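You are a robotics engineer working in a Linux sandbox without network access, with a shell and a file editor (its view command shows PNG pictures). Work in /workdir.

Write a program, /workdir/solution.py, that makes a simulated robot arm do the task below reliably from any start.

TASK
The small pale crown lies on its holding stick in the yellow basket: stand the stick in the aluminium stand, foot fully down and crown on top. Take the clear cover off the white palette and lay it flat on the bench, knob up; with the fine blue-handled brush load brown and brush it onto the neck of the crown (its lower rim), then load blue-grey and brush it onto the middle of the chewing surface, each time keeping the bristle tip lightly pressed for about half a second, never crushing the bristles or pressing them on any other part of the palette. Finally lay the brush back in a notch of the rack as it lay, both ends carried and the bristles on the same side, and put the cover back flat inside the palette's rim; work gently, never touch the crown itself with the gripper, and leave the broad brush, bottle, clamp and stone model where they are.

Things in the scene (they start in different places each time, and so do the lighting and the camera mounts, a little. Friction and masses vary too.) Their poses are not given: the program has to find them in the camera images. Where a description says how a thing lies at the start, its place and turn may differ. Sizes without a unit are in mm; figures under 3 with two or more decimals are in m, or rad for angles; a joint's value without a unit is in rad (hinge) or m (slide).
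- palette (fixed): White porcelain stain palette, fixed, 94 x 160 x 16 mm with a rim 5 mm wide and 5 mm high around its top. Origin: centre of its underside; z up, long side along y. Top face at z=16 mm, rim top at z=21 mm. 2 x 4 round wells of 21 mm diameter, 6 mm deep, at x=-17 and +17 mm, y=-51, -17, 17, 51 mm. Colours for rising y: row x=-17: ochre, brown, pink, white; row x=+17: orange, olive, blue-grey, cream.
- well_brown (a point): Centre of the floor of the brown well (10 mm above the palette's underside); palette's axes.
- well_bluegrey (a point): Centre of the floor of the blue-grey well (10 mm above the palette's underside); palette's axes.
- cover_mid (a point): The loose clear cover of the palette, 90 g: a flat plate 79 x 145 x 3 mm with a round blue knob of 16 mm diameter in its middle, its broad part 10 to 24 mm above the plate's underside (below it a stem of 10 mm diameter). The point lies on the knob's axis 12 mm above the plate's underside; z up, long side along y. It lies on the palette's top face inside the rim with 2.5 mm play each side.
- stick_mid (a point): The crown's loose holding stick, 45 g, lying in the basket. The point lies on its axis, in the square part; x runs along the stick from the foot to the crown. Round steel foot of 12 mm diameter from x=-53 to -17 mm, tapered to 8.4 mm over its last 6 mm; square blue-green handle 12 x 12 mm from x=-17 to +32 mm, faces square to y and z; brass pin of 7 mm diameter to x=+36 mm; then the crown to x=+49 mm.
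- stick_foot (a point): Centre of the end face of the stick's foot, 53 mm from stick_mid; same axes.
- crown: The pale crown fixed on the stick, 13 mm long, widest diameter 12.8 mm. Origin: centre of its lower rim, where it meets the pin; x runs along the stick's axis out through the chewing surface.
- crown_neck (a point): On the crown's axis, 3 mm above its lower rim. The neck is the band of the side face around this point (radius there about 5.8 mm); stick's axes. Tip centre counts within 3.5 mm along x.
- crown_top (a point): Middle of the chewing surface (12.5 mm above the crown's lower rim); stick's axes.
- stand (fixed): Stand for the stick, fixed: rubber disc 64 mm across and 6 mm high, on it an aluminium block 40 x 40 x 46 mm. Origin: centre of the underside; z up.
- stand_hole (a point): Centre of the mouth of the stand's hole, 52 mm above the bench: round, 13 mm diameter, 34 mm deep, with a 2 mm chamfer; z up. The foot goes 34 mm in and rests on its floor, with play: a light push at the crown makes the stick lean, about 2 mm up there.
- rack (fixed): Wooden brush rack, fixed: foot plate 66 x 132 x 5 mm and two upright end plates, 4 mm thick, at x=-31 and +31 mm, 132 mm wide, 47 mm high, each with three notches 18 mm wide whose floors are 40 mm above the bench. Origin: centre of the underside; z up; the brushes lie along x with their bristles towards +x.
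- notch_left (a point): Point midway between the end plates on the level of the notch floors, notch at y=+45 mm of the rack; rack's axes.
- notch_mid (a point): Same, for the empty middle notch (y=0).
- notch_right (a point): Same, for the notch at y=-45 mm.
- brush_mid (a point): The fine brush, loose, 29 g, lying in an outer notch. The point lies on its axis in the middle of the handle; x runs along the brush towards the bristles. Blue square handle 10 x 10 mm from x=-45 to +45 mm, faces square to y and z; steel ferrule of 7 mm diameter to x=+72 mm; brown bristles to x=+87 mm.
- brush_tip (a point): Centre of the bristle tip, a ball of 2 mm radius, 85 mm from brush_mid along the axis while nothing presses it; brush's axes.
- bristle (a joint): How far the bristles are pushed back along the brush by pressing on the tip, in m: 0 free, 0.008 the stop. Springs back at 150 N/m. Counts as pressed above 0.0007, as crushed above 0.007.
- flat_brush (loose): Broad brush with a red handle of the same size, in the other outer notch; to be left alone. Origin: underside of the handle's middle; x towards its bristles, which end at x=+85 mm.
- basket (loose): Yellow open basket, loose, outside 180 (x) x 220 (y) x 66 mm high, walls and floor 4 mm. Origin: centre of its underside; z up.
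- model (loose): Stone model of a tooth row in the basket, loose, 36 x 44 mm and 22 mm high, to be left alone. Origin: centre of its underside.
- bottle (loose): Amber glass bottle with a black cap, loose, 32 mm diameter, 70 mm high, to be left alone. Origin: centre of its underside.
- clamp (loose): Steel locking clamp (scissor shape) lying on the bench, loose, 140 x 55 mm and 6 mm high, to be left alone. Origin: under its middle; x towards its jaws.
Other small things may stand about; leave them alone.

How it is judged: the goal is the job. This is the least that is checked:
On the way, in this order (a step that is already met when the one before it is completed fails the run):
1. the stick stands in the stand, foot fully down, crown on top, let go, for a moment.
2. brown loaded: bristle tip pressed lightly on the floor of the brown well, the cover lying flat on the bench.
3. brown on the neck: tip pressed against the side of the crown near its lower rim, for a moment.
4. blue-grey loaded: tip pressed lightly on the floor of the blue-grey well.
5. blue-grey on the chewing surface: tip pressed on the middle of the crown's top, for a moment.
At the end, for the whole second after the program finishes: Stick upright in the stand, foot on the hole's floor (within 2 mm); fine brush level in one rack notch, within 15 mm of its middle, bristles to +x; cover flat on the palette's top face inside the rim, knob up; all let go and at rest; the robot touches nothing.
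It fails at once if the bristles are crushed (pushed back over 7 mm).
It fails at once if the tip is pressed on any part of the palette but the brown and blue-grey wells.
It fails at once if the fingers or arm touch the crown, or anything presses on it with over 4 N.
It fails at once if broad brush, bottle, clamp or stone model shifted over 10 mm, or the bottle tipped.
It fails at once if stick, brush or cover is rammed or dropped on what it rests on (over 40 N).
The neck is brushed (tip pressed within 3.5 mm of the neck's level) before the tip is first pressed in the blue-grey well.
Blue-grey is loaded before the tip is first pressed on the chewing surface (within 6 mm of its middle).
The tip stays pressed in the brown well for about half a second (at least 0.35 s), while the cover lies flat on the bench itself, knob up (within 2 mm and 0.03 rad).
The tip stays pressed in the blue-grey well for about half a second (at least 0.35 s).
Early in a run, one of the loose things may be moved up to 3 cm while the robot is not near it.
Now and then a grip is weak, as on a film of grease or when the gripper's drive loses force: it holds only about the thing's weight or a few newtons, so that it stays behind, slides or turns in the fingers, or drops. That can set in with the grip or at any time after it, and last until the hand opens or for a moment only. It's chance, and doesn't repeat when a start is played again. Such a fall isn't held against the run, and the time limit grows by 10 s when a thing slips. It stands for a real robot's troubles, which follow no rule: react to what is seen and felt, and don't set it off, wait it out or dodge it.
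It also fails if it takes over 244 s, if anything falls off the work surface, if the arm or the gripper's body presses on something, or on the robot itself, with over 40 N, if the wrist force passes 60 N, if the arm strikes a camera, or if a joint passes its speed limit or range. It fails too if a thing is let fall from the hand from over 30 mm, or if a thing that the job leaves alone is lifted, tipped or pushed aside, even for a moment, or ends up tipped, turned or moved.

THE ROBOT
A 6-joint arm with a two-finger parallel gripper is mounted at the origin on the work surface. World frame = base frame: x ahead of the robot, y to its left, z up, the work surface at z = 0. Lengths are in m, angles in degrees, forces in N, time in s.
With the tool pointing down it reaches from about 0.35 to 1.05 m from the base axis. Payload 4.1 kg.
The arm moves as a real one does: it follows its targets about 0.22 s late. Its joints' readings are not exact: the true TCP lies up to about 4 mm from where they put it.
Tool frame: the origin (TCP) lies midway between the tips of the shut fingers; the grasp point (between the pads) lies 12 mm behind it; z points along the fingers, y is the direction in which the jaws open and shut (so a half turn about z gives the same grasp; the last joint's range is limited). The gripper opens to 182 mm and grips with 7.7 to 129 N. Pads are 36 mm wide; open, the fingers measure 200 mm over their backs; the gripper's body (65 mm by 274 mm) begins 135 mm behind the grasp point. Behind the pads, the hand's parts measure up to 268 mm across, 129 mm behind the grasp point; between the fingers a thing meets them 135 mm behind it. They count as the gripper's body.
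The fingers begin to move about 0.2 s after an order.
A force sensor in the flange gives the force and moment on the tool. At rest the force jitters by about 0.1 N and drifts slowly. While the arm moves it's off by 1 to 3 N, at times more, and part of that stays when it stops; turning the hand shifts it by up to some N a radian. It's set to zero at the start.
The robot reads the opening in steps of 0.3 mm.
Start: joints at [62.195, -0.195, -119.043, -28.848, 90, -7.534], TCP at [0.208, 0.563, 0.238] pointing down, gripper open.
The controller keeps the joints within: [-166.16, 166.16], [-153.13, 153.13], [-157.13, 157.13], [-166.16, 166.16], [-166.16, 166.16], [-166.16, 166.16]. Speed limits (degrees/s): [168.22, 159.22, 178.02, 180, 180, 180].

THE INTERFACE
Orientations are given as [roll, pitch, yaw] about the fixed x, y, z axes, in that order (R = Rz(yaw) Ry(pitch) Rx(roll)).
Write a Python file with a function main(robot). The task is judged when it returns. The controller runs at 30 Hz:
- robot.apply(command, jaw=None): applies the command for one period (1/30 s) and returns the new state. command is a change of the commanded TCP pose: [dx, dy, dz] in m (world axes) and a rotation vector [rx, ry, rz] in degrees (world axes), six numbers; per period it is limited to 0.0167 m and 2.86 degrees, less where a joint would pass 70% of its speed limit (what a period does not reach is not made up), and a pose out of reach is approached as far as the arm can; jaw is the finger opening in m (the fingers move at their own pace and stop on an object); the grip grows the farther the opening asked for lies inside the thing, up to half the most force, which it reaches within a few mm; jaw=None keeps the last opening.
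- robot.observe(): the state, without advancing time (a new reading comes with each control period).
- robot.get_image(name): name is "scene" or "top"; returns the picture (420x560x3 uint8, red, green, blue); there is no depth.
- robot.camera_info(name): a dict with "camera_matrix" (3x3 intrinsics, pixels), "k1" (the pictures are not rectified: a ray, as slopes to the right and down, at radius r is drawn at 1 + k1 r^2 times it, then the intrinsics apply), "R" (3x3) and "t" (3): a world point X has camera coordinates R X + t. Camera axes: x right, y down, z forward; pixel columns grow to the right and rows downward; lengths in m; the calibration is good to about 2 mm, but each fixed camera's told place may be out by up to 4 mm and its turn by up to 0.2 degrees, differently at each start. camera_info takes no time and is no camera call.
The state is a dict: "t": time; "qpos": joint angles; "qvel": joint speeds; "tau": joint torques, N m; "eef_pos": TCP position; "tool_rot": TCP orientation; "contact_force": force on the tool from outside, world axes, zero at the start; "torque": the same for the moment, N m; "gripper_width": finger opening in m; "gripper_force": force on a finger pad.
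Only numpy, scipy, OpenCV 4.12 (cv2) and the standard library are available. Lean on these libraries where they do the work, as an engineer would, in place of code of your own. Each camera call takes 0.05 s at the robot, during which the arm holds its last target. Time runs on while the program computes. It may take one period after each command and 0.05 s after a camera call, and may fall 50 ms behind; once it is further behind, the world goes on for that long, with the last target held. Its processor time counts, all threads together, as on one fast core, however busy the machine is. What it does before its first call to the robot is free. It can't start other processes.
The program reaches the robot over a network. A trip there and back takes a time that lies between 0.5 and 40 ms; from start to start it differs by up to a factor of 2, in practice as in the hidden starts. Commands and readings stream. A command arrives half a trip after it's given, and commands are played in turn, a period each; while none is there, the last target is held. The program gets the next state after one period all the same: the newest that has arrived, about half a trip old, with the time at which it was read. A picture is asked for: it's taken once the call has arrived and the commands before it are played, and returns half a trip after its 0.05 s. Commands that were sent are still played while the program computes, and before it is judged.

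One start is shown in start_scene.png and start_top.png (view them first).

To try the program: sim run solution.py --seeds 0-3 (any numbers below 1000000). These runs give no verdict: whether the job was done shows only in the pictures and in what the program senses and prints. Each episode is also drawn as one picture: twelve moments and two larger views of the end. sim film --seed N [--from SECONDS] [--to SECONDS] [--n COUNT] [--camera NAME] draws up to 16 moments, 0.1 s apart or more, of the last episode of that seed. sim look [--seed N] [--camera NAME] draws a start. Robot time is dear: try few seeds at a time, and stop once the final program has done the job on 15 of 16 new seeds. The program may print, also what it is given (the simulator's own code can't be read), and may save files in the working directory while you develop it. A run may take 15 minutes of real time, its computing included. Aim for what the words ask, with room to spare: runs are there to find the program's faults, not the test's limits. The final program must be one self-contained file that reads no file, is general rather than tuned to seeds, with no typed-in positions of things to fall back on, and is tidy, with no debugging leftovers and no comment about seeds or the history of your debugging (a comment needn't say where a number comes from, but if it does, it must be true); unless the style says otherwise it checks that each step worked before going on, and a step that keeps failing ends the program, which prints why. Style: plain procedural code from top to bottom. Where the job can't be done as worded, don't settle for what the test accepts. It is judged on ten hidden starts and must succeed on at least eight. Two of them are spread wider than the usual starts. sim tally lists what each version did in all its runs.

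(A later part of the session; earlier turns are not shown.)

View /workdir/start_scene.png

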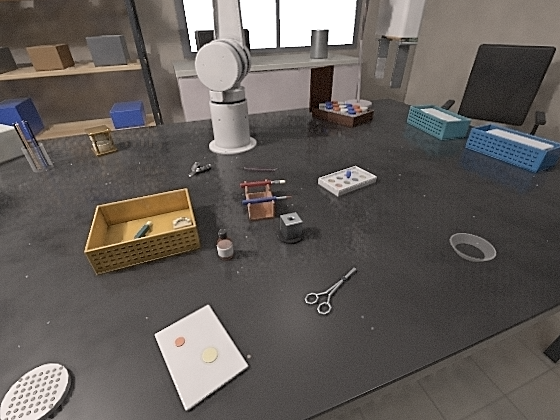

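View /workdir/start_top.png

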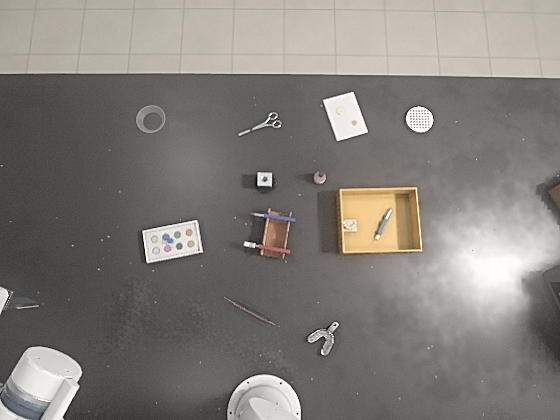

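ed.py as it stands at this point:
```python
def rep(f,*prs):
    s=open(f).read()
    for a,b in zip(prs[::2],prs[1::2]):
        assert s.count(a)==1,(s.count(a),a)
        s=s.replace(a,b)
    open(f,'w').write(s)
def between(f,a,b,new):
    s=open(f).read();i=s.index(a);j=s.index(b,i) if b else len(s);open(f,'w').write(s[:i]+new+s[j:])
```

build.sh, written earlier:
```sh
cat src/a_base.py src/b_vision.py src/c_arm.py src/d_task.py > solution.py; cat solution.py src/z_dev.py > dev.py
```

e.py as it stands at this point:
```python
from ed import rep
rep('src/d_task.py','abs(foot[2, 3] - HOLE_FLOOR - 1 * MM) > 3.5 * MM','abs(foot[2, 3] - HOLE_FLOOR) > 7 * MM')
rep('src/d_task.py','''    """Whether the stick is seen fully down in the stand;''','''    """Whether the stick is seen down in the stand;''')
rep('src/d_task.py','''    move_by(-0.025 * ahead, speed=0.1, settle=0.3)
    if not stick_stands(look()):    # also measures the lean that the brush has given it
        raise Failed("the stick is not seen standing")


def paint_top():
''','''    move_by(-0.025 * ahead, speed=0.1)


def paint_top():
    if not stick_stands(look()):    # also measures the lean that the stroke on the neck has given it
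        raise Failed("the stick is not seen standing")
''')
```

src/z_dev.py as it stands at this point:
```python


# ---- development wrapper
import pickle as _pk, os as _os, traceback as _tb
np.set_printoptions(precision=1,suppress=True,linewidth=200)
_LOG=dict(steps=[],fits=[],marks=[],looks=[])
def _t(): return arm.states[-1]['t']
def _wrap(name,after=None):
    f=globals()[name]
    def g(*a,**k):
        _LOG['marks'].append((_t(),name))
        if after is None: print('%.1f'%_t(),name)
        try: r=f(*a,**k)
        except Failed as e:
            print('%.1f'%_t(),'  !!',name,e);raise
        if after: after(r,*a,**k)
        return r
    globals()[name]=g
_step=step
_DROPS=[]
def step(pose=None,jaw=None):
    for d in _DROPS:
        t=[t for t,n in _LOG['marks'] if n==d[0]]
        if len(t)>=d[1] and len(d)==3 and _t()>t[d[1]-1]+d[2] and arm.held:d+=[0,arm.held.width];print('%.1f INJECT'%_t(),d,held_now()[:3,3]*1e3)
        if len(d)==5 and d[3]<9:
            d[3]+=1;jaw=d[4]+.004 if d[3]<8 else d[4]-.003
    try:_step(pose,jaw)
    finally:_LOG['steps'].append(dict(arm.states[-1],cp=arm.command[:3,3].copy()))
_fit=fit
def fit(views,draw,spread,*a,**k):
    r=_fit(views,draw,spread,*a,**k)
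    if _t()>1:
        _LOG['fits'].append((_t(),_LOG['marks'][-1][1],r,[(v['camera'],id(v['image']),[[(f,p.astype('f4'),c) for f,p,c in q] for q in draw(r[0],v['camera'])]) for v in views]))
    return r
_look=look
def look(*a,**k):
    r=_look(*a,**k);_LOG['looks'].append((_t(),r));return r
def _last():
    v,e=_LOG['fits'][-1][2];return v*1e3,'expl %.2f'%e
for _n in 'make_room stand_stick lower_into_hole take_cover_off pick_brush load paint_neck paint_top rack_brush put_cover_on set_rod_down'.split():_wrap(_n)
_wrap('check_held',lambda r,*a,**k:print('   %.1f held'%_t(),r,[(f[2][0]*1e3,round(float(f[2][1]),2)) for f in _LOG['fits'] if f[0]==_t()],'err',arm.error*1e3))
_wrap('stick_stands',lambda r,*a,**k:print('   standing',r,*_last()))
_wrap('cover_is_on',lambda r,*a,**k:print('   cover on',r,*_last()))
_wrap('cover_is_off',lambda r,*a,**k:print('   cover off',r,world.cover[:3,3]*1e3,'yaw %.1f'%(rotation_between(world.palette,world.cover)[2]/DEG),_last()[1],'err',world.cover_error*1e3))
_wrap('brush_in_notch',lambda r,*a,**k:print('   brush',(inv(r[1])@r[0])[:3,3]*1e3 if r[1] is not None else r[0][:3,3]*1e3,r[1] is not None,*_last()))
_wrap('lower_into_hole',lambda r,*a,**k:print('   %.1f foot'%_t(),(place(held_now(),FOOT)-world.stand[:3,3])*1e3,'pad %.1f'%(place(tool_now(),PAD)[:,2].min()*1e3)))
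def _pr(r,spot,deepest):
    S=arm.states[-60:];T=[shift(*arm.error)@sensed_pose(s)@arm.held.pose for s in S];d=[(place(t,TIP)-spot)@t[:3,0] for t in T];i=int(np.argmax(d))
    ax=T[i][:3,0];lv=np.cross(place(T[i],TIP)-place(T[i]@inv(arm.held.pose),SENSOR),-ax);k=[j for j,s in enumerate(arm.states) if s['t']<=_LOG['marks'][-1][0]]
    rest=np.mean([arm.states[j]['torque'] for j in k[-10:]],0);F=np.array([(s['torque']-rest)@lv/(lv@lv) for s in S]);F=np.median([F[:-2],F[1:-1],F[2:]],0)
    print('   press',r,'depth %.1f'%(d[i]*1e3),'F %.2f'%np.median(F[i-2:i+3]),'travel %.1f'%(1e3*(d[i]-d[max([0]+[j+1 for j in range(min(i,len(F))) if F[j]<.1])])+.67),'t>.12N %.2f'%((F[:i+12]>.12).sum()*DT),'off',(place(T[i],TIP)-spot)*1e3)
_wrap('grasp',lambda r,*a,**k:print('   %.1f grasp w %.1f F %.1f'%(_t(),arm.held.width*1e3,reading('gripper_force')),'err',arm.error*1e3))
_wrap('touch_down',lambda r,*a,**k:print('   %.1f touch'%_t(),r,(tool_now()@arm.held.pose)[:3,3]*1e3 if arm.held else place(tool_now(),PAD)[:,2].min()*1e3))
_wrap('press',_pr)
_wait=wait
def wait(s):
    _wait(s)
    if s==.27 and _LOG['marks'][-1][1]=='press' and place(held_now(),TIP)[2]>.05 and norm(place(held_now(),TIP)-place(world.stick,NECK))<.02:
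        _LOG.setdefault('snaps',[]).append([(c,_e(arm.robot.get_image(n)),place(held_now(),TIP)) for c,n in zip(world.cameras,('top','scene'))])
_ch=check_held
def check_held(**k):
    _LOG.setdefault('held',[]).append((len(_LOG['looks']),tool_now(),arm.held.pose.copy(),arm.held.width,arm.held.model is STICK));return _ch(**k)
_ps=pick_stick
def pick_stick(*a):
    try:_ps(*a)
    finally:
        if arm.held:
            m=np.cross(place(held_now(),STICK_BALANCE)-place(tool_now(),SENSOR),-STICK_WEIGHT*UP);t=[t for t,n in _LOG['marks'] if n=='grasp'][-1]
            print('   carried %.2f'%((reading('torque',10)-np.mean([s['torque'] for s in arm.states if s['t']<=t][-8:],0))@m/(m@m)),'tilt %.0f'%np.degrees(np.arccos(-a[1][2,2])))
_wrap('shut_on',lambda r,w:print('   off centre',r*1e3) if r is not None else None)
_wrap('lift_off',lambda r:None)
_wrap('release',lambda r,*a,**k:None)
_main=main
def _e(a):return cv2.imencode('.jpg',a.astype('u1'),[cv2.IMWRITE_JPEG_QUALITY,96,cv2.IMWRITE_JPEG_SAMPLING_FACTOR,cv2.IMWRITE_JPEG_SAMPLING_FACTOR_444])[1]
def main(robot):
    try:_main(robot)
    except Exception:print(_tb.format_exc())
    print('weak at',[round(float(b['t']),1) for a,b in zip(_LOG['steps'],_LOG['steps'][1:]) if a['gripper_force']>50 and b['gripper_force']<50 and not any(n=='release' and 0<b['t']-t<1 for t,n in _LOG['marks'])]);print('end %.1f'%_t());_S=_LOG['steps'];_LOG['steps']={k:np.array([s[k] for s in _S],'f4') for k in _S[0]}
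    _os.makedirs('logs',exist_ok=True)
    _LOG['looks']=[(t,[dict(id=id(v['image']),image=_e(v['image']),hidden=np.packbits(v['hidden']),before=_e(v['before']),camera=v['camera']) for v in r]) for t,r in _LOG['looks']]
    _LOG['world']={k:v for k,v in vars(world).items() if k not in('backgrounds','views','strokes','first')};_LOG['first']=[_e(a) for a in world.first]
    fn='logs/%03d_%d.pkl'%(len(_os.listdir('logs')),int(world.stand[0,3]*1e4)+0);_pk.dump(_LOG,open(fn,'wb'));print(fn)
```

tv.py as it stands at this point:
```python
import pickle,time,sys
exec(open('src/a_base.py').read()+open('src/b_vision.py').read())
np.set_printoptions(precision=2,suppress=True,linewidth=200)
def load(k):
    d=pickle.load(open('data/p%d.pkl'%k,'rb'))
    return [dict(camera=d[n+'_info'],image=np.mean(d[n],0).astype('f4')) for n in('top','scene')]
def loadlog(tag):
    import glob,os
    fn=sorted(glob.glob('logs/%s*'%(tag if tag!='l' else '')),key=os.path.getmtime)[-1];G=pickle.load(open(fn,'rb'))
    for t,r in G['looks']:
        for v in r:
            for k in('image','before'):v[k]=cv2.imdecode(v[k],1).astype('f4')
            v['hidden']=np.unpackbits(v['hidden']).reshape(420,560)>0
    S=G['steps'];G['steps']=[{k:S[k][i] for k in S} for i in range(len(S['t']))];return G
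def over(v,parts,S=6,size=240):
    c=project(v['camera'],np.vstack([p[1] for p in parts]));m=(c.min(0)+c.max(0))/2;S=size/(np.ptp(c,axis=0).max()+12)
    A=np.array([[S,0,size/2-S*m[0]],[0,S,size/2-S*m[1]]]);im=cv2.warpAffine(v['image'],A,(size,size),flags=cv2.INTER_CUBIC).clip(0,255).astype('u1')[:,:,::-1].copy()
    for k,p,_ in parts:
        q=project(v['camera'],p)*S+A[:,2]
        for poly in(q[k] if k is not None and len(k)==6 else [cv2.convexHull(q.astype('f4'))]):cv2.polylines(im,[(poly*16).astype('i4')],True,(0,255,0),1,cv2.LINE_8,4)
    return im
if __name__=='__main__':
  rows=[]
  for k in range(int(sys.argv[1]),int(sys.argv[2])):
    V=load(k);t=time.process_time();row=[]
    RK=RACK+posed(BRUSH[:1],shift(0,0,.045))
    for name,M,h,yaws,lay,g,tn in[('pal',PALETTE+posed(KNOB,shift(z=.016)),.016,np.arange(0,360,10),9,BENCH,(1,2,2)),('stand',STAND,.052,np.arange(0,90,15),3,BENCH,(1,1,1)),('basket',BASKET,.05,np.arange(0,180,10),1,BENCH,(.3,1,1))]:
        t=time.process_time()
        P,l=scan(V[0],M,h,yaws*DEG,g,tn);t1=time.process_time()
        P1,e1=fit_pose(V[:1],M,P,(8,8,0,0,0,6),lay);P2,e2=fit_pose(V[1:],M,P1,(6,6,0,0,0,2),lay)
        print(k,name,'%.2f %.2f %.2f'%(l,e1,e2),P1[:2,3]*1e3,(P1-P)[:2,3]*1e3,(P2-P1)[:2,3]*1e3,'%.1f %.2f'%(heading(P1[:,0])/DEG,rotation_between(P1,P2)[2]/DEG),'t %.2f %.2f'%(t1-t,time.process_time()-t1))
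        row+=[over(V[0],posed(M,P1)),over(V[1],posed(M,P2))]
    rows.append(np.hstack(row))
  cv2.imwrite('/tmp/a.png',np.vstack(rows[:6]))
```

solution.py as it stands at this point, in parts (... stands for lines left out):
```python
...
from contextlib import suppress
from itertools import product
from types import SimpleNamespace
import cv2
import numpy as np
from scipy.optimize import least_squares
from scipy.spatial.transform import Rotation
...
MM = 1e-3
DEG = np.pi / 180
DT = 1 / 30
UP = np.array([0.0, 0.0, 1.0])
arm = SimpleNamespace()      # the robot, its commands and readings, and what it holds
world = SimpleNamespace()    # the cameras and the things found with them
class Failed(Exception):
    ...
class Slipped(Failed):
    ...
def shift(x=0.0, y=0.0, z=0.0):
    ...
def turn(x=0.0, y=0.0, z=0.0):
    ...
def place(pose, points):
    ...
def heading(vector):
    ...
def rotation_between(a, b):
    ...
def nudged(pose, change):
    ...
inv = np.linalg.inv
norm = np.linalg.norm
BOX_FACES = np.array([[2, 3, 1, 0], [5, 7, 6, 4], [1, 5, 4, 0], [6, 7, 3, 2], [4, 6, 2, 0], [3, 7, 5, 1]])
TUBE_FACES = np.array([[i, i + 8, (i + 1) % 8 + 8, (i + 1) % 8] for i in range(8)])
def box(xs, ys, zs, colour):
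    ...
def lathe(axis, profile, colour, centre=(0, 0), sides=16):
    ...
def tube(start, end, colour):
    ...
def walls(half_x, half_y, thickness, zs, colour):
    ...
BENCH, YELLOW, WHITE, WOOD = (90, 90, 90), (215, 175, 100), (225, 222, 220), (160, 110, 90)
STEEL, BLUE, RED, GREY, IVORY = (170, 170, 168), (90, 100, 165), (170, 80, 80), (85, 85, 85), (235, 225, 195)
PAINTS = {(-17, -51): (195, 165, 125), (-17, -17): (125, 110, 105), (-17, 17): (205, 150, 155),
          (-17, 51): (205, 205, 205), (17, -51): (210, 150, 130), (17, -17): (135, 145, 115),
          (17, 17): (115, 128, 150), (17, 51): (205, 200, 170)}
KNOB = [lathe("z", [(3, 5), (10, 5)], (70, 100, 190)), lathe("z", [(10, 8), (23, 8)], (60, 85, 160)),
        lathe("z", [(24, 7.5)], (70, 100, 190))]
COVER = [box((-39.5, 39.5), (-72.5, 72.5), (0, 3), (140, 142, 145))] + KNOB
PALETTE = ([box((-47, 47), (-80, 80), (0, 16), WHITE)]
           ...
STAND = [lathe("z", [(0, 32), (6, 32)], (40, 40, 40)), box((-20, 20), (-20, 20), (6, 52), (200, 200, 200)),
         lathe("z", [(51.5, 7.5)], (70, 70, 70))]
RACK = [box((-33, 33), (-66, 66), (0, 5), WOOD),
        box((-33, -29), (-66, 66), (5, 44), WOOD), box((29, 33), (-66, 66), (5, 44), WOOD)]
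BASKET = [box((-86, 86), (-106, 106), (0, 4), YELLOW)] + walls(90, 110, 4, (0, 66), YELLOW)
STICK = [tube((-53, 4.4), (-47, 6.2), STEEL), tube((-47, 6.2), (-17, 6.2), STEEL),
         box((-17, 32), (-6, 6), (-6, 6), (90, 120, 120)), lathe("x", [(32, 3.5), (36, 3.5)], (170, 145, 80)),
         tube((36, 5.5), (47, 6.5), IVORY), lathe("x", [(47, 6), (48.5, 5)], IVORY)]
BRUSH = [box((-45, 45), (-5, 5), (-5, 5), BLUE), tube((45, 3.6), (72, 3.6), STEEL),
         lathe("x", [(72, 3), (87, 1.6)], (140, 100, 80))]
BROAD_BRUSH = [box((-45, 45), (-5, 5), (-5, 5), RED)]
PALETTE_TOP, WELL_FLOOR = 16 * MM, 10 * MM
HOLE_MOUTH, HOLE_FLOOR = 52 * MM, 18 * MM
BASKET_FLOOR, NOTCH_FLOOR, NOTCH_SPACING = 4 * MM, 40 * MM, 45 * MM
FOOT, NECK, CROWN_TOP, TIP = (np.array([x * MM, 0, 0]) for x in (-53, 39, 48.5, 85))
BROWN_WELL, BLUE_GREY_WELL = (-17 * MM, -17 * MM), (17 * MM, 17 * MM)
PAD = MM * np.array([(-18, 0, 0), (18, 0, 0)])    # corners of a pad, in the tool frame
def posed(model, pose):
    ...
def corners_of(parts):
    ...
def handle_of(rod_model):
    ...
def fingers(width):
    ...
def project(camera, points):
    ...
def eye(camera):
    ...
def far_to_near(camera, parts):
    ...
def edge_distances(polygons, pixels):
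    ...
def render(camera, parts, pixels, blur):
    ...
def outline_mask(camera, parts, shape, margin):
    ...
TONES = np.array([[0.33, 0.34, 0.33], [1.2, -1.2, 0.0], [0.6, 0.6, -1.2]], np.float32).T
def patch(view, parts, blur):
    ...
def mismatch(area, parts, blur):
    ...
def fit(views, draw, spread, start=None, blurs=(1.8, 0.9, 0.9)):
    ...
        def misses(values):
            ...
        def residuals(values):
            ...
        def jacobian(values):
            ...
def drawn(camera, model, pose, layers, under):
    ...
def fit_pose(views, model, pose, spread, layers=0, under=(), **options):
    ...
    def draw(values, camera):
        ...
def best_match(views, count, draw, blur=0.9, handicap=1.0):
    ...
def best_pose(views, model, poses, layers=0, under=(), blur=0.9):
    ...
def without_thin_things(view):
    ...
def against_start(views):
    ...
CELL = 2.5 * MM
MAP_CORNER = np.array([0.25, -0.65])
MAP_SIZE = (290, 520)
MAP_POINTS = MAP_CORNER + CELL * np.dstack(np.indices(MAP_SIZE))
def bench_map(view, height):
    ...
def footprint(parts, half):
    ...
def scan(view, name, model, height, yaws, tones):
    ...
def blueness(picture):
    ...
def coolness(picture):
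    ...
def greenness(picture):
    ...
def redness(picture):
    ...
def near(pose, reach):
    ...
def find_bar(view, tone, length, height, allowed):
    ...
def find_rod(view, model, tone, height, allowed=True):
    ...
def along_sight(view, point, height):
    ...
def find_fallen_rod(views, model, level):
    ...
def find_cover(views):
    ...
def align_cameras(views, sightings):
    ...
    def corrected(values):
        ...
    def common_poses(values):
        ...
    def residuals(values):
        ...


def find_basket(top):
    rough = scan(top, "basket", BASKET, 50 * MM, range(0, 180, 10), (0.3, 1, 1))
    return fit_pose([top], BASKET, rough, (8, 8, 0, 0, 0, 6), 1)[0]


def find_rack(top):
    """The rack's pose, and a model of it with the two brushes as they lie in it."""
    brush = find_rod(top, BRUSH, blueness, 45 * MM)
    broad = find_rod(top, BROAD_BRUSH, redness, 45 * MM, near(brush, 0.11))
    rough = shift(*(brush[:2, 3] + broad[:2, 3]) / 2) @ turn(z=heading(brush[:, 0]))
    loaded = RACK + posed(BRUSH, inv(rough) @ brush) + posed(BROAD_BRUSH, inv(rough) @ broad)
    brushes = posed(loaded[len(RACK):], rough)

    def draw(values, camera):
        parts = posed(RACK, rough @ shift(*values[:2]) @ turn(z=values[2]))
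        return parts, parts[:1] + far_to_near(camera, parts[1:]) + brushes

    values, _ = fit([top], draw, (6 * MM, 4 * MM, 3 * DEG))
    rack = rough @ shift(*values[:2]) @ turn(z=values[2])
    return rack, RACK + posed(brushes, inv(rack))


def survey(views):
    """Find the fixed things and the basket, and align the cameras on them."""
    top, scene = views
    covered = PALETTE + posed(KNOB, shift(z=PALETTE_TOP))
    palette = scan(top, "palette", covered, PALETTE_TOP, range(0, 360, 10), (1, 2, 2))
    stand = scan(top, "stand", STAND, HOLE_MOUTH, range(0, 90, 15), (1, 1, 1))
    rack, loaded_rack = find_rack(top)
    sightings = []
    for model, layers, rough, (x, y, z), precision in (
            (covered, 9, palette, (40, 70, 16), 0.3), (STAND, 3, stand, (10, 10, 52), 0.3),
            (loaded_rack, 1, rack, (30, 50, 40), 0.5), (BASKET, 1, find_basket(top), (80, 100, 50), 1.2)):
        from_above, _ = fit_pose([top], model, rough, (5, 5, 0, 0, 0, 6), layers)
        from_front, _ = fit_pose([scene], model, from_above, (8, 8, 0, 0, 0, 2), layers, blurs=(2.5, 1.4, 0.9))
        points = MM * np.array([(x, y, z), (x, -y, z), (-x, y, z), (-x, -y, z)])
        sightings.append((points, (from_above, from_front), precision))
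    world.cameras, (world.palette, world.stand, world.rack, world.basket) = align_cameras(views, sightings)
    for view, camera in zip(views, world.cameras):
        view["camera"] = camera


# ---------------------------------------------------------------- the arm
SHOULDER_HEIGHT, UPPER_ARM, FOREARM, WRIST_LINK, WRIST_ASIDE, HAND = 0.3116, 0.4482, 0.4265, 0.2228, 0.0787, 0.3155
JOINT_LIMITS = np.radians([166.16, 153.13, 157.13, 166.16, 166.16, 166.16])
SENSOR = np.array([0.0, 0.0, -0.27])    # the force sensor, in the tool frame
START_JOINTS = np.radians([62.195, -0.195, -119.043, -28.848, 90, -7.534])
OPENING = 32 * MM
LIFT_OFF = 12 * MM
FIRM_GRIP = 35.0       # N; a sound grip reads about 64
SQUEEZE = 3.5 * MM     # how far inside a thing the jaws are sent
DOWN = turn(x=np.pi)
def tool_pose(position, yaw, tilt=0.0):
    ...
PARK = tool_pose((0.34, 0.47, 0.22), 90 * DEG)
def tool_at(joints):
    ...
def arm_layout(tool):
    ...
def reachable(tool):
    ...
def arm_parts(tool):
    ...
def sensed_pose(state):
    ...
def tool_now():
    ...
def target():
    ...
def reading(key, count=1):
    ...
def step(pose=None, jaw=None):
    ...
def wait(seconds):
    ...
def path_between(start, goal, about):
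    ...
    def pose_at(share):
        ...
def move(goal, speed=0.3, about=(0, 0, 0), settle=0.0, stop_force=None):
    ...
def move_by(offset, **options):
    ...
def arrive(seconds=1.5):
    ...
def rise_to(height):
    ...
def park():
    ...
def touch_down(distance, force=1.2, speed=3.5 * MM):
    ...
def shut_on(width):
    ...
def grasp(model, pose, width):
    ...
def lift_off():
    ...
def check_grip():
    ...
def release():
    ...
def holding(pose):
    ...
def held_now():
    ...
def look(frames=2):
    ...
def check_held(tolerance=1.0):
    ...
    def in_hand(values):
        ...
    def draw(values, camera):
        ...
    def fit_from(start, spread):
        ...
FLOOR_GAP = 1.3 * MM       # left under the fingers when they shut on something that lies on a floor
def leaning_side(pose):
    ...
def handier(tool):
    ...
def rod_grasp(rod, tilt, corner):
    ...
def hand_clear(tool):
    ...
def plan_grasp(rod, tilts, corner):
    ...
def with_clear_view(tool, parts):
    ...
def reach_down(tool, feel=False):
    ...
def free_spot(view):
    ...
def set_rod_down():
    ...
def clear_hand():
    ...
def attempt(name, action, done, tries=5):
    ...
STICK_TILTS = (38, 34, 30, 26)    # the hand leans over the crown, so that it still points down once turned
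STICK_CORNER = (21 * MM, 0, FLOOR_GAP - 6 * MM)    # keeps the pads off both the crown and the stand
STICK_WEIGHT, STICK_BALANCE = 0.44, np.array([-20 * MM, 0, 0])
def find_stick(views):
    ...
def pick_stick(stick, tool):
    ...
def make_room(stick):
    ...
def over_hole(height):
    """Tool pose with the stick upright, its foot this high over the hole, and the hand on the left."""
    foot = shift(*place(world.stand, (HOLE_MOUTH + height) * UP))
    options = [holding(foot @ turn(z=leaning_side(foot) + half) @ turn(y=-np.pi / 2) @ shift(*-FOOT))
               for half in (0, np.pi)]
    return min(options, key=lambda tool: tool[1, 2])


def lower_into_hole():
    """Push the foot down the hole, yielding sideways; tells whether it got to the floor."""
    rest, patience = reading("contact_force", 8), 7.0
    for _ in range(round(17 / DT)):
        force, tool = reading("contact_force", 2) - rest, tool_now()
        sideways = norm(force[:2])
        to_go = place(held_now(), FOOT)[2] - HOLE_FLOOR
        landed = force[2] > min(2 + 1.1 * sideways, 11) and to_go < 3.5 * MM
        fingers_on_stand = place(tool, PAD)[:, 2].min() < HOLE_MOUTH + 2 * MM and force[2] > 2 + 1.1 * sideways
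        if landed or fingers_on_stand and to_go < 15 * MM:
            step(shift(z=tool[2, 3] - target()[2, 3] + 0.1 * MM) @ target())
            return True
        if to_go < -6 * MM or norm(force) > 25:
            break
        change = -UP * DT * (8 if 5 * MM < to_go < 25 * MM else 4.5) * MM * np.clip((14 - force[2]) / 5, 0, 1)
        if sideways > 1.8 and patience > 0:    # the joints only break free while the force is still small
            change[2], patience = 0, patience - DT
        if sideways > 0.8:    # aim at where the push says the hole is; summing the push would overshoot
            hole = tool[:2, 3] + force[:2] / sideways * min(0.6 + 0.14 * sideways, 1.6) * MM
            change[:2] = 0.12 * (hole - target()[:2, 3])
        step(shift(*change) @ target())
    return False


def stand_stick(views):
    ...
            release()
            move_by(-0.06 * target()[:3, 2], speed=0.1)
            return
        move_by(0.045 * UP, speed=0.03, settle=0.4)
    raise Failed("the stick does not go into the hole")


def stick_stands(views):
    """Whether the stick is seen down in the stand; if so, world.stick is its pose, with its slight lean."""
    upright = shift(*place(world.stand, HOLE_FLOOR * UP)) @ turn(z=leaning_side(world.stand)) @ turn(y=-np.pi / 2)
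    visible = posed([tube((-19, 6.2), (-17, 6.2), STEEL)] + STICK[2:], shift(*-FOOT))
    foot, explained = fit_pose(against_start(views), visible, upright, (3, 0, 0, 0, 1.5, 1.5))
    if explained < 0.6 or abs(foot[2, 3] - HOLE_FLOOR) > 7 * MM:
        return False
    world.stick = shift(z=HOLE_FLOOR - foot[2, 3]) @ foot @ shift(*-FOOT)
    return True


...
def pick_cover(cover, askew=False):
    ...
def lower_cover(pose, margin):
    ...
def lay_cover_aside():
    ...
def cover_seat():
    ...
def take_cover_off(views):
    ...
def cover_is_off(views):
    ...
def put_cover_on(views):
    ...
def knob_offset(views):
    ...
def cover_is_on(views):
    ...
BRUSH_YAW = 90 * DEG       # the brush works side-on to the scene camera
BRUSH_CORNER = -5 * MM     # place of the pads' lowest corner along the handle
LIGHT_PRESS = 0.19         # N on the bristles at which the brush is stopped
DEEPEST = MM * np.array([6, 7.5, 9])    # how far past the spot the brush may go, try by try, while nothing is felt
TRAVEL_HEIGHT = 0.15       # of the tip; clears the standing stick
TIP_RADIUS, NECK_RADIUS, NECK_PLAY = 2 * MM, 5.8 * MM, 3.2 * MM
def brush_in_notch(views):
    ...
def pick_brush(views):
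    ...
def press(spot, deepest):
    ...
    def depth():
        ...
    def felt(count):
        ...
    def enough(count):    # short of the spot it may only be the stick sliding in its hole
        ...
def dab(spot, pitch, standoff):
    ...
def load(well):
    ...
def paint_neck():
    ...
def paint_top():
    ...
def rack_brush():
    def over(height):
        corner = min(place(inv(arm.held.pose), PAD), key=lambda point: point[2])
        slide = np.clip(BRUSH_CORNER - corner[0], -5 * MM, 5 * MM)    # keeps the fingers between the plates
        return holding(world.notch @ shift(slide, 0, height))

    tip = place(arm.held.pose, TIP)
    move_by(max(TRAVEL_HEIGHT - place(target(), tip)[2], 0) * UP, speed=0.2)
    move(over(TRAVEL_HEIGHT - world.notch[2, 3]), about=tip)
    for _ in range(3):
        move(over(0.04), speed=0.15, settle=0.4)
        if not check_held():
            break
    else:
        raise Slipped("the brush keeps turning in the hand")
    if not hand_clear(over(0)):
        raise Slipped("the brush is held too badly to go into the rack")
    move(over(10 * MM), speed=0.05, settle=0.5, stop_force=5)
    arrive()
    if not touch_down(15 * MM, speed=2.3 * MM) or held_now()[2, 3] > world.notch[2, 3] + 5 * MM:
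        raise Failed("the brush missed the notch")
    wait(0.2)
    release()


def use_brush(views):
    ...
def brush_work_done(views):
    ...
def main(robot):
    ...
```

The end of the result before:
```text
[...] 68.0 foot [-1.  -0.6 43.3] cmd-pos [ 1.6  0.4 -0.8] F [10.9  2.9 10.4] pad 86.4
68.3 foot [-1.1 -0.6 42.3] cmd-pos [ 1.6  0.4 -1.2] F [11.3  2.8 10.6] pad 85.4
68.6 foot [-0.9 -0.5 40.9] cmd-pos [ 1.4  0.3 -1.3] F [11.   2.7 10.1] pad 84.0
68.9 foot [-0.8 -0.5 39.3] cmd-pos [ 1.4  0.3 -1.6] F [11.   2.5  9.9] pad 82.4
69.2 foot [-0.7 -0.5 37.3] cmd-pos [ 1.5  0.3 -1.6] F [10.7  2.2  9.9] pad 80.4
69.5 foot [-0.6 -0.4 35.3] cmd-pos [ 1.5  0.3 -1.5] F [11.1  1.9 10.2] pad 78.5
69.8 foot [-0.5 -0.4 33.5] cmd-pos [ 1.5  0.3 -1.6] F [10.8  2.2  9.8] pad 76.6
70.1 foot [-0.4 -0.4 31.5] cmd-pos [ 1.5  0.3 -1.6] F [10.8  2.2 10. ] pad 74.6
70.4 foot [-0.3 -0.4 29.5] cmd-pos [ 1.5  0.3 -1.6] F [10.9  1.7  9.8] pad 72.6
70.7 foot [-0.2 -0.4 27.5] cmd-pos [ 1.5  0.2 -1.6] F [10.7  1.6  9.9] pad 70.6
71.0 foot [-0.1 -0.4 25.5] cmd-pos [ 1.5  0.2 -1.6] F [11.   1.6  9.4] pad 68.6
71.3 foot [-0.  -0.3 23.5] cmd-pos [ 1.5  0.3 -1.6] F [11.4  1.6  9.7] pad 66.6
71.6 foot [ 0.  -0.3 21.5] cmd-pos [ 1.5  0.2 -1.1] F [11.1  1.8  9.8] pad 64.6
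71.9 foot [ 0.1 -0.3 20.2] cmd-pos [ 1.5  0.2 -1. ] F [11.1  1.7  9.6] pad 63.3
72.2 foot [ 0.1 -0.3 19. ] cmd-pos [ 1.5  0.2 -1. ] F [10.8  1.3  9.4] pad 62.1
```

```bash
cd /workdir && cat > e.py <<'EOF'
from ed import rep
s=open('src/d_task.py').read()
a=s.index('def lower_into_hole():');b=s.index('def stick_stands(views):')
s=s[:a]+'''def lower_into_hole(insist):
    """Push the foot down the hole, yielding sideways. Returns None on the floor, else the push felt at the jam."""
    rest, patience = reading("contact_force", 8), 1.5
    for _ in range(round(12 / DT)):
        force, tool = reading("contact_force", 2) - rest, tool_now()
        sideways = norm(force[:2])
        to_go = place(held_now(), FOOT)[2] - HOLE_FLOOR
        landed = force[2] > min(2 + 1.1 * sideways, 11) and to_go < 3.5 * MM
        fingers_on_stand = place(tool, PAD)[:, 2].min() < HOLE_MOUTH + 2 * MM and force[2] > 2 + 1.1 * sideways
        if landed or fingers_on_stand and to_go < 15 * MM:
            step(shift(z=tool[2, 3] - target()[2, 3] + 0.1 * MM) @ target())
            return None
        jammed_in_mouth = patience <= 0 and to_go > 22 * MM and not insist
        if jammed_in_mouth or to_go < -6 * MM or norm(force) > 25:
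            break
        change = -UP * DT * (8 if 5 * MM < to_go < 25 * MM else 4.5) * MM * np.clip((14 - force[2]) / 5, 0, 1)
        if (sideways > 1.8 or force[2] > 11) and patience > 0:    # the joints may still give way by themselves
            change[2], patience = 0, patience - DT
        if sideways > 0.8:    # aim at where the push says the hole is; summing the push would overshoot
            hole = tool[:2, 3] + force[:2] / sideways * min(0.6 + 0.14 * sideways, 1.6) * MM
            change[:2] = 0.12 * (hole - target()[:2, 3])
        step(shift(*change) @ target())
    return (reading("contact_force", 10) - rest)[:2]


def insert_stick():
    """Try the foot in the hole. Whenever it jams, lift it out and aim a little further the way it was pushed."""
    aim = np.zeros(2)
    for tries in range(5):
        move(shift(*aim) @ over_hole(4 * MM), speed=0.03, settle=0.5, stop_force=5)
        arrive()
        if arm.held.loosened and reading("gripper_force") > FIRM_GRIP:
            return False
        push = lower_into_hole(insist=tries >= 3)
        if push is None:
            return True
        move_by((HOLE_MOUTH + 12 * MM - place(held_now(), FOOT)[2]) * UP, speed=0.02, settle=0.3)
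        aim += 1.3 * MM * push / norm(push)
    return False


def stand_stick(views):
    stick = find_stick(views)
    tool = plan_grasp(stick, STICK_TILTS, STICK_CORNER)
    if tool is None:
        make_room(stick)
        return
    pick_stick(stick, tool)
    move_by(0.12 * UP, speed=0.12)
    move(over_hole(0.075), about=place(arm.held.pose, FOOT))
    for _ in range(4):
        move(over_hole(22 * MM), speed=0.1, about=place(arm.held.pose, FOOT), settle=0.5, stop_force=6)
        if not check_held() and insert_stick():
            break
    else:
        raise Failed("the stick does not go into the hole")
    wait(0.3)
    release()
    move_by(-0.06 * target()[:3, 2], speed=0.1)


'''+s[b:]
open('src/d_task.py','w').write(s)
rep('src/z_dev.py',"print('   %.1f foot'%_t(),","print('   %.1f foot'%_t(),r,")
EOF
python3 e.py && sh build.sh; awk 'length>120' solution.py; (cat dev.py; cat <<'EOF'
_tc=take_cover_off
def take_cover_off(v):
    if not .60<world.stand[0,3]<.72 or world.stand[1,3]>.055 : return _tc(v)
    raise ValueError
EOF
) > devA.py; (cat dev.py; echo "
def take_cover_off(v): raise ValueError") > devA.py; sim run devA.py --seeds 407,310 | grep -E 'seed|held|foot|standing|logs|carried|peaks' | grep -v drawn; sim run dev.py --seeds 400 | grep -v drawn
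```

```text
seed 407: ran (52.65 s, 4.39 s of it while the program computed)
  peaks (forces smoothed over 0.04 s; joint_speed as a share of its limit): {'wrist_N': 10.47, 'joint_speed': 0.34}
       carried 1.34 tilt 38
       29.4 held False [(array([ 2.8,  1.7, -0.3,  5.3, -0.5, 19.4, -1.7]), 0.94)] err [ 2.8  1.7 -2.3]
       34.8 foot [-0.6  2.1] [-0.2 -1.3 50.6] pad 90.5
       45.1 foot None [-0.   2.8 17.9] pad 58.0
       standing True [0.  7.6 5.1] expl 0.93
    standing the stick: confirmed at 51 s
    logs/028_6185.pkl
seed 310: ran (49.33 s, 5.11 s of it while the program computed)
  peaks (forces smoothed over 0.04 s; joint_speed as a share of its limit): {'wrist_N': 7.0, 'joint_speed': 0.32}
       carried 1.38 tilt 38
       32.3 held False [(array([ 5.3,  0.4,  2.8,  3.2, -0.6, 10.5, -0.3]), 0.94)] err [5.3 0.4 0.4]
       41.7 foot None [ 0.5  1.1 19.1] pad 61.2
       standing True [ 1.5 -3.8 -0.2] expl 0.93
    standing the stick: confirmed at 48 s
    logs/027_6727.pkl
seed 400: stopped at 244.01 s: out of time (244.01 s, 15.47 s of it while the program computed)
  peaks (forces smoothed over 0.04 s; joint_speed as a share of its limit): {'wrist_N': 12.14, 'joint_speed': 0.41}
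  printed:
    0.0 stand_stick
       15.6 touch True 4.986306555360689
       20.1 grasp w 11.2 F 64.4 err [ 0.  0. -1.]
       carried 1.05 tilt 38
       27.2 held False [(array([ 8.5,  3.1,  0.3,  5.7, -1. ,  0.7, -0.8]), 0.94)] err [ 8.5  3.1 -0.7]
    31.5 lower_into_hole
       38.2 foot None [ 0.4  0.5 19.3] pad 59.1
       standing True [1.4 6.  9.6] expl 0.93
    standing the stick: confirmed at 44 s
    44.1 take_cover_off
       cover on True [-1.4  0.6 -0.1] expl 0.90
       52.4 grasp w 14.7 F 64.5 err [ 8.5  3.1 -0.7]
       59.7 touch True [668.  291.6   0.2]
       cover off True [667.6 291.3   0. ] yaw -1.1 expl 0.88 err [ 8.   2.7 -0.9]
    taking the cover off: confirmed at 64 s
    64.3 pick_brush
       brush [-11.    3.9   0. ] True [ 2.  -0.   2.1 -6.5 -3.5] expl 0.78
       74.3 grasp w 9.6 F 64.5 err [ 8.   2.7 -0.9]
       76.9 held False [(array([-0.5, -0.1,  0.6,  2.1,  1.9, -4.7, -1.5]), 0.86)] err [ 7.5  2.6 -0.3]
    76.9 load
       81.5 held False [(array([ 1.5, -0.4, -0.4,  3.6, -1. , 21.2,  0.1]), 0.88), (array([   0.2,    0.2,    0.1,    4.2,   -1.1, -147.7,    0. ]), 0.88)] err [ 9.   2.3 -0.7]
       press True depth 3.2 F 0.40 travel 3.1 t>.12N 0.67 off [ 0.2  0.1 -3.2]
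    87.1 paint_neck
       91.5 held False [(array([ -1.3,  -0.3,   0.7,  -2.5,   0.1, -15.8,  -0.7]), 0.85)] err [7.6 2.  0. ]
       press True depth 2.6 F 0.48 travel 3.4 t>.12N 0.77 off [-0.1  2.6 -0.4]
    97.0 load
       101.4 held False [(array([ 0.7, -0.1, -0.5,  1.5, -0.9,  1.9,  0.7]), 0.93), (array([  0.1,   0.1,   0.1, -10. ,  -1. ,   3.5,   0.6]), 0.93)] err [ 8.3  1.9 -0.5]
       press True depth 2.3 F -0.03 travel 3.2 t>.12N 0.67 off [-0.6 -0.  -2.3]
    106.8 paint_top
       standing True [ 1.7 33.3 -4.9] expl 0.92
       110.2 held False [(array([ 0.7, -0.3,  0.1, -0.2, -0.2,  0.7, -0.4]), 0.84)] err [ 9.   1.6 -0.4]
       press True depth 2.2 F 0.36 travel 2.9 t>.12N 0.70 off [-0.   0.2 -2.2]
    115.4 rack_brush
       118.6 held False [(array([-1.4, -1.8,  0.6, -0.1,  0.8, -4.3, -0.3]), 0.88)] err [ 7.6 -0.2  0.2]
       123.3 touch True [531.7 -61.2  50.8]
    123.3   !! rack_brush the brush missed the notch
    painting: the brush missed the notch
    123.3 set_rod_down
       124.9 held False [(array([-1.1,  1.7,  1.7,  0.9, -0.3,  8.1, -0.3]), 0.93)] err [6.5 1.5 1.8]
       135.5 touch True [412.5 317.6  14.8]
       brush [414.5 319.1   5. ] False [  0.7   0.5  -0.7 -33.6  -5. ] expl 0.89
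    140.6 pick_brush
       brush [414.5 319.1   5. ] False [  0.7   0.5  -0.7 -33.6  -5. ] expl 0.89
       150.2 touch True 2.1107219338554457
       155.1 grasp w 8.9 F 64.5 err [ 6.5  1.5 -0.3]
       157.7 held False [(array([-0.6,  3.5, -0.5,  1.9,  1.2, -0.9,  0.8]), 0.91)] err [ 5.8  5.  -0.8]
    157.7 rack_brush
       165.0 held False [(array([ 1.3, -4.1,  0.8, -4.3,  0.4,  8.4, -0.1]), 0.87)] err [7.2 0.9 0.1]
       170.5 touch True [531.7 -58.3  51.5]
    170.5   !! rack_brush the brush missed the notch
    painting: the brush missed the notch
    170.5 set_rod_down
       172.0 held False [(array([-0.6,  0.3,  2.3,  1.3, -0.2, -9.1,  0.3]), 0.92)] err [6.6 1.2 2.3]
       183.3 touch True [412.5 317.5   9.1]
       brush [414.2 318.2   5. ] False [  1.1   0.2   0.1 -46.5  -9.7] expl 0.89
    187.8 pick_brush
       brush [414.2 318.2   5. ] False [  1.1   0.2   0.1 -46.5  -9.7] expl 0.89
       197.3 touch True 2.6727671436531635
       202.1 grasp w 8.9 F 64.5 err [ 6.6  1.2 -0.4]
       204.7 held False [(array([ -0.1,   1.9,  -0.3,   0.7,   1.2, -11.3,   0.8]), 0.92)] err [ 6.5  3.  -0.6]
    204.7 rack_brush
       212.0 held False [(array([ 1.5, -3.1,  1. , -2.8,  0.2, 16.6, -0. ]), 0.88)] err [ 8.  -0.   0.3]
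       217.9 touch True [531.8 -58.4  46.6]
       brush [-4.8 -0.5  0. ] True [ 2.7 -0.   2.4 -1.4  2.2] expl 0.79
    painting: confirmed at 224 s
    224.2 put_cover_on
       cover off True [667.6 291.3   0. ] yaw -1.2 expl 0.88 err [ 8.   2.7 -0.9]
       233.5 grasp w 14.7 F 64.5 err [ 8.   2.7 -0.9]
       240.7 touch True [537.2 284.6  15.8]
1 run
```

```bash
cd /workdir && cat > t16.py <<'EOF'
from solution import *
import pickle
from tv import load,loadlog,over
np.set_printoptions(precision=1,suppress=True,linewidth=200)
W=pickle.load(open('w40.pkl','rb'));R=[];ims=[]
for k,(w,st) in enumerate(W):
    vars(world).update(w);V=load(k)
    for v,c in zip(V,world.cameras):v['camera']=c
    b=find_rod(V[0],BRUSH,blueness,.045);r=find_rod(V[0],BROAD_BRUSH,redness,.045,near(b,.11))
    ob,orr=inv(world.rack)@b,inv(world.rack)@r
    R.append([ob[0,3]*1e3,(ob[1,3]-np.sign(ob[1,3])*.045)*1e3,heading(ob[:,0])/DEG,(orr[1,3]-np.sign(orr[1,3])*.045)*1e3,(heading(orr[:,0])/DEG+90)%180-90,np.sign(ob[1,3])])
    print(k,np.array(R[-1]));ims.append((abs(R[-1][1]+R[-1][3]),k,np.vstack([over(v,posed(RACK,world.rack),size=300) for v in V])))
R=np.array(R);print(R.mean(0),R.std(0));np.set_printoptions(precision=2);print(np.corrcoef(R.T))
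ims.sort(key=lambda a:-a[0]);print([i[1] for i in ims[:6]]);cv2.imwrite('/tmp/a.png',np.hstack([i[2] for i in ims[:6]]))
EOF
python3 t16.py
```

View /tmp/a.png

```text
0 [ 3.1 -1.  -0.4 -2.2 -0.2  1. ]
1 [ 1.7 -2.   0.3 -1.4  1.3 -1. ]
2 [-1.7  1.4 -1.   1.7  0.4 -1. ]
3 [ 3.3  0.6 -0.9  1.6 -1.1  1. ]
4 [-1.4  0.9 -0.2  0.6 -1.7 -1. ]
5 [-2.  -0.9 -0.5 -1.3 -0.6  1. ]
6 [-2.7 -1.   0.5 -1.9  0.7  1. ]
7 [ 6.2 -0.1  0.9 -1.7 -1.5  1. ]
8 [ 0.8 -2.  -0.1 -0.5 -0.7 -1. ]
9 [-3.3 -1.4  1.2 -0.9  2.  -1. ]
10 [-2.1 -1.7  1.3 -0.5  1.1  1. ]
11 [-3.3 -1.1 -0.  -2.6 -0.1  1. ]
12 [-2.1  1.  -1.  -0.6 -0.7  1. ]
13 [-1.9  0.2 -0.4 -0.9  0.  -1. ]
14 [-7.7  0.6 -1.4 -0.  -1.2 -1. ]
15 [-3.4  2.   1.1  2.8  0.4  1. ]
16 [ 1.8 -2.2  0.2 -1.8 -0.3 -1. ]
17 [ 5.4 -3.1 -0.3 -3.  -0.3  1. ]
18 [ 1.9 -0.3  0.9 -0.4 -1.4  1. ]
19 [-0.3 -1.  -0.1 -2.4 -3.8  1. ]
20 [-6.  -0.7 -1.1 -1.3 -1.5 -1. ]
21 [ 2.   1.2 -0.9 -0.  -1.3 -1. ]
22 [ 4.3 -0.9  0.6 -0.8 -0.2 -1. ]
23 [-6.4 -0.1 -0.7  0.1 -0.1  1. ]
24 [-0.2 -0.4 -1.  -0.2 -1.2 -1. ]
25 [-2.4  0.2 -0.7  1.  -0.6 -1. ]
26 [ 0.7  0.3  3.  -0.2  2.3  1. ]
27 [ 0.3 -1.2 -0.4 -0.2 -0.   1. ]
28 [-5.9  0.8 -1.7  0.7 -0.8 -1. ]
29 [ 1.6  0.7  1.3  0.8 -0.5 -1. ]
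30 [-4.2 -0.4  0.4  0.3  0.9 -1. ]
31 [-4.7 -1.1 -0.6 -0.9 -1.9  1. ]
32 [-0.8 -1.6  0.1  0.1  0.5  1. ]
33 [-0.5 -2.3 -0.1 -1.5 -1.5 -1. ]
34 [-0.5  0.6  0.4  1.1 -1.4  1. ]
35 [-4.4 -0.4 -0.7 -2.6 -0.9  1. ]
36 [ 3.   0.3  0.4 -0.5 -0.3 -1. ]
37 [-1.5 -2.1 -0.1 -1.5  1.5 -1. ]
38 [-6.9 -0.2 -0.7  0.2 -2.7  1. ]
39 [-4.9  0.7 -1.2  2.5 -0.3 -1. ]
[-1.1 -0.4 -0.1 -0.5 -0.4  0. ] [3.4 1.2 0.9 1.3 1.2 1. ]
[[ 1.   -0.24  0.38 -0.25  0.04  0.06]
 [-0.24  1.   -0.14  0.72 -0.16 -0.06]
 [ 0.38 -0.14  1.   -0.07  0.47  0.2 ]
 [-0.25  0.72 -0.07  1.    0.06 -0.2 ]
 [ 0.04 -0.16  0.47  0.06  1.   -0.12]
 [ 0.06 -0.06  0.2  -0.2  -0.12  1.  ]]
[17, 15, 16, 11, 33, 37]
```

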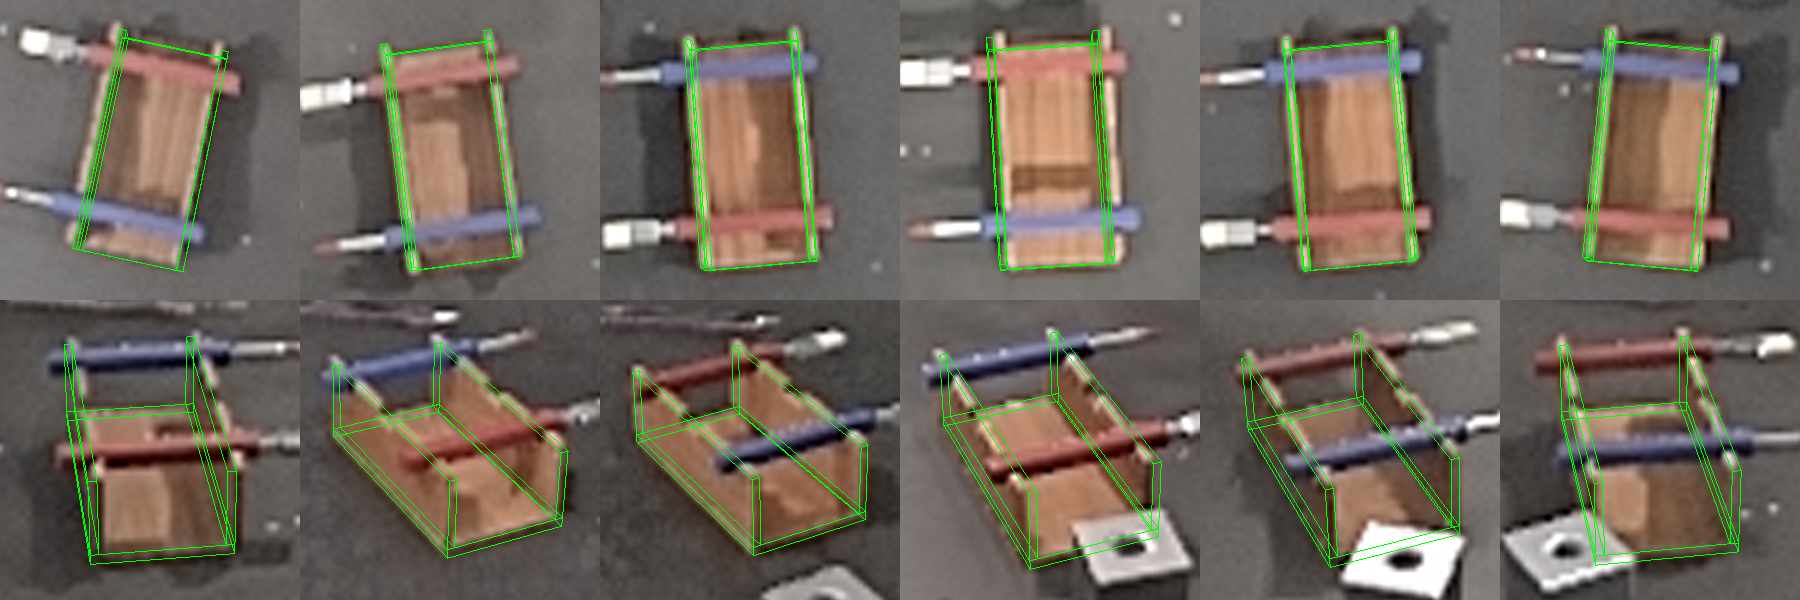

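```bash
cd /workdir && cat > e.py <<'EOF'
from ed import rep
rep('src/b_vision.py','''def find_rack(top):
    """The rack's pose, and a model of it with the two brushes as they lie in it."""
    brush = find_rod(top, BRUSH, blueness, 45 * MM)
    broad = find_rod(top, BROAD_BRUSH, redness, 45 * MM, near(brush, 0.11))
''','''def find_brushes(top):
    brush = find_rod(top, BRUSH, blueness, 45 * MM)
    return brush, find_rod(top, BROAD_BRUSH, redness, 45 * MM, near(brush, 0.11))


def find_rack(top):
    """The rack's pose, and a model of it with the two brushes as they lie in it."""
    brush, broad = find_brushes(top)
''')
rep('src/b_vision.py','''        view["camera"] = camera
''','''        view["camera"] = camera
    between = inv(world.rack) @ np.mean(find_brushes(top), axis=0)
    world.rack = world.rack @ shift(y=between[1, 3])    # the brushes mark the notches better than the rack's outline
''')
rep('src/d_task.py','''    def over(height):
''','''    def over(height, aside=0.0):
''')
rep('src/d_task.py','shift(slide, 0, height))','shift(slide, aside, height))')
rep('src/d_task.py','''    move(over(10 * MM), speed=0.05, settle=0.5, stop_force=5)
    arrive()
    if not touch_down(15 * MM, speed=2.3 * MM) or held_now()[2, 3] > world.notch[2, 3] + 5 * MM:
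        raise Failed("the brush missed the notch")
    wait(0.2)
    release()
''','''    for aside in MM * np.array([0, 3.5, -3.5]):
        move(over(10 * MM, aside), speed=0.05, settle=0.5, stop_force=5)
        arrive()
        if touch_down(15 * MM, speed=2.3 * MM) and held_now()[2, 3] < world.notch[2, 3] + 4.5 * MM:
            wait(0.2)
            release()
            return
        move(over(17 * MM, aside), speed=0.02, settle=0.3)
    raise Failed("the brush missed the notch")
''')
EOF
python3 e.py && sh build.sh; awk 'length>120' solution.py; sim run dev.py --seeds 400 | grep -v -E 'drawn|held False'; sim tally | tail -2
```

```text
seed 400: ran (153.06 s, 11.72 s of it while the program computed)
  peaks (forces smoothed over 0.04 s; joint_speed as a share of its limit): {'wrist_N': 9.52, 'joint_speed': 0.4}
  printed:
    0.0 stand_stick
       16.9 touch True 4.982135151169381
       21.3 grasp w 11.2 F 64.4 err [ 0.  0. -1.]
       carried 1.03 tilt 38
    31.0 lower_into_hole
       37.8 foot None [ 0.4  0.6 19.4] pad 59.2
       standing True [1.6 5.6 8.7] expl 0.93
    standing the stick: confirmed at 44 s
    43.7 take_cover_off
       cover on True [-1.4  0.6 -0.2] expl 0.90
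       54.9 grasp w 14.7 F 64.5 err [ 8.4  3.2 -0.6]
       62.3 touch True [415.1 320.1   0. ]
       cover off True [414.7 321.    0. ] yaw -0.3 expl 0.96 err [ 7.9  4.  -0.5]
    taking the cover off: confirmed at 66 s
    66.3 pick_brush
       brush [-11.    0.6   0. ] True [ 2.   0.   2.1 -6.3 -2.7] expl 0.78
       76.2 grasp w 9.6 F 64.5 err [ 7.9  4.  -0.5]
    78.8 load
       press True depth 3.3 F 0.37 travel 2.5 t>.12N 0.67 off [ 0.1  0.2 -3.3]
    89.0 paint_neck
       press True depth 3.7 F 0.06 travel 0.7 t>.12N 1.10 off [-0.9  3.7 -0.6]
    98.8 load
       press True depth 2.5 F 0.49 travel 2.3 t>.12N 0.60 off [ 0.1 -0.  -2.5]
    108.6 paint_top
       standing True [ 1.6 33.6 -4.1] expl 0.92
       press True depth 2.7 F 0.36 travel 2.9 t>.12N 0.73 off [-0.1  0.4 -2.7]
    117.5 rack_brush
       126.4 touch True [528.4 -61.1  47.2]
       brush [-7.4 -0.9  0. ] True [ 2.1 -0.   2.1 -4.3  0.1] expl 0.77
    painting: confirmed at 131 s
    131.0 put_cover_on
       cover off True [414.6 321.    0. ] yaw -0.2 expl 0.96 err [ 7.9  4.  -0.5]
       139.7 grasp w 14.7 F 64.5 err [ 7.9  4.  -0.5]
       146.9 touch True [537.3 284.7  15.9]
       cover on True [ 0.2 -0.2 -0. ] expl 0.90
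    putting the cover on: confirmed at 151 s
       standing True [ 1.5 34.   1.5] expl 0.92
    Done.
    weak at [55.2, 77.6]
    end 151.1
    logs/029_6331.pkl
1 run
version 25, dev.py: 1 runs, on seeds 400; peak wrist force 10 N, highest fall 0 mm, largest shift of a thing to be left alone 0 mm
The program as it stands hasn't run.
```

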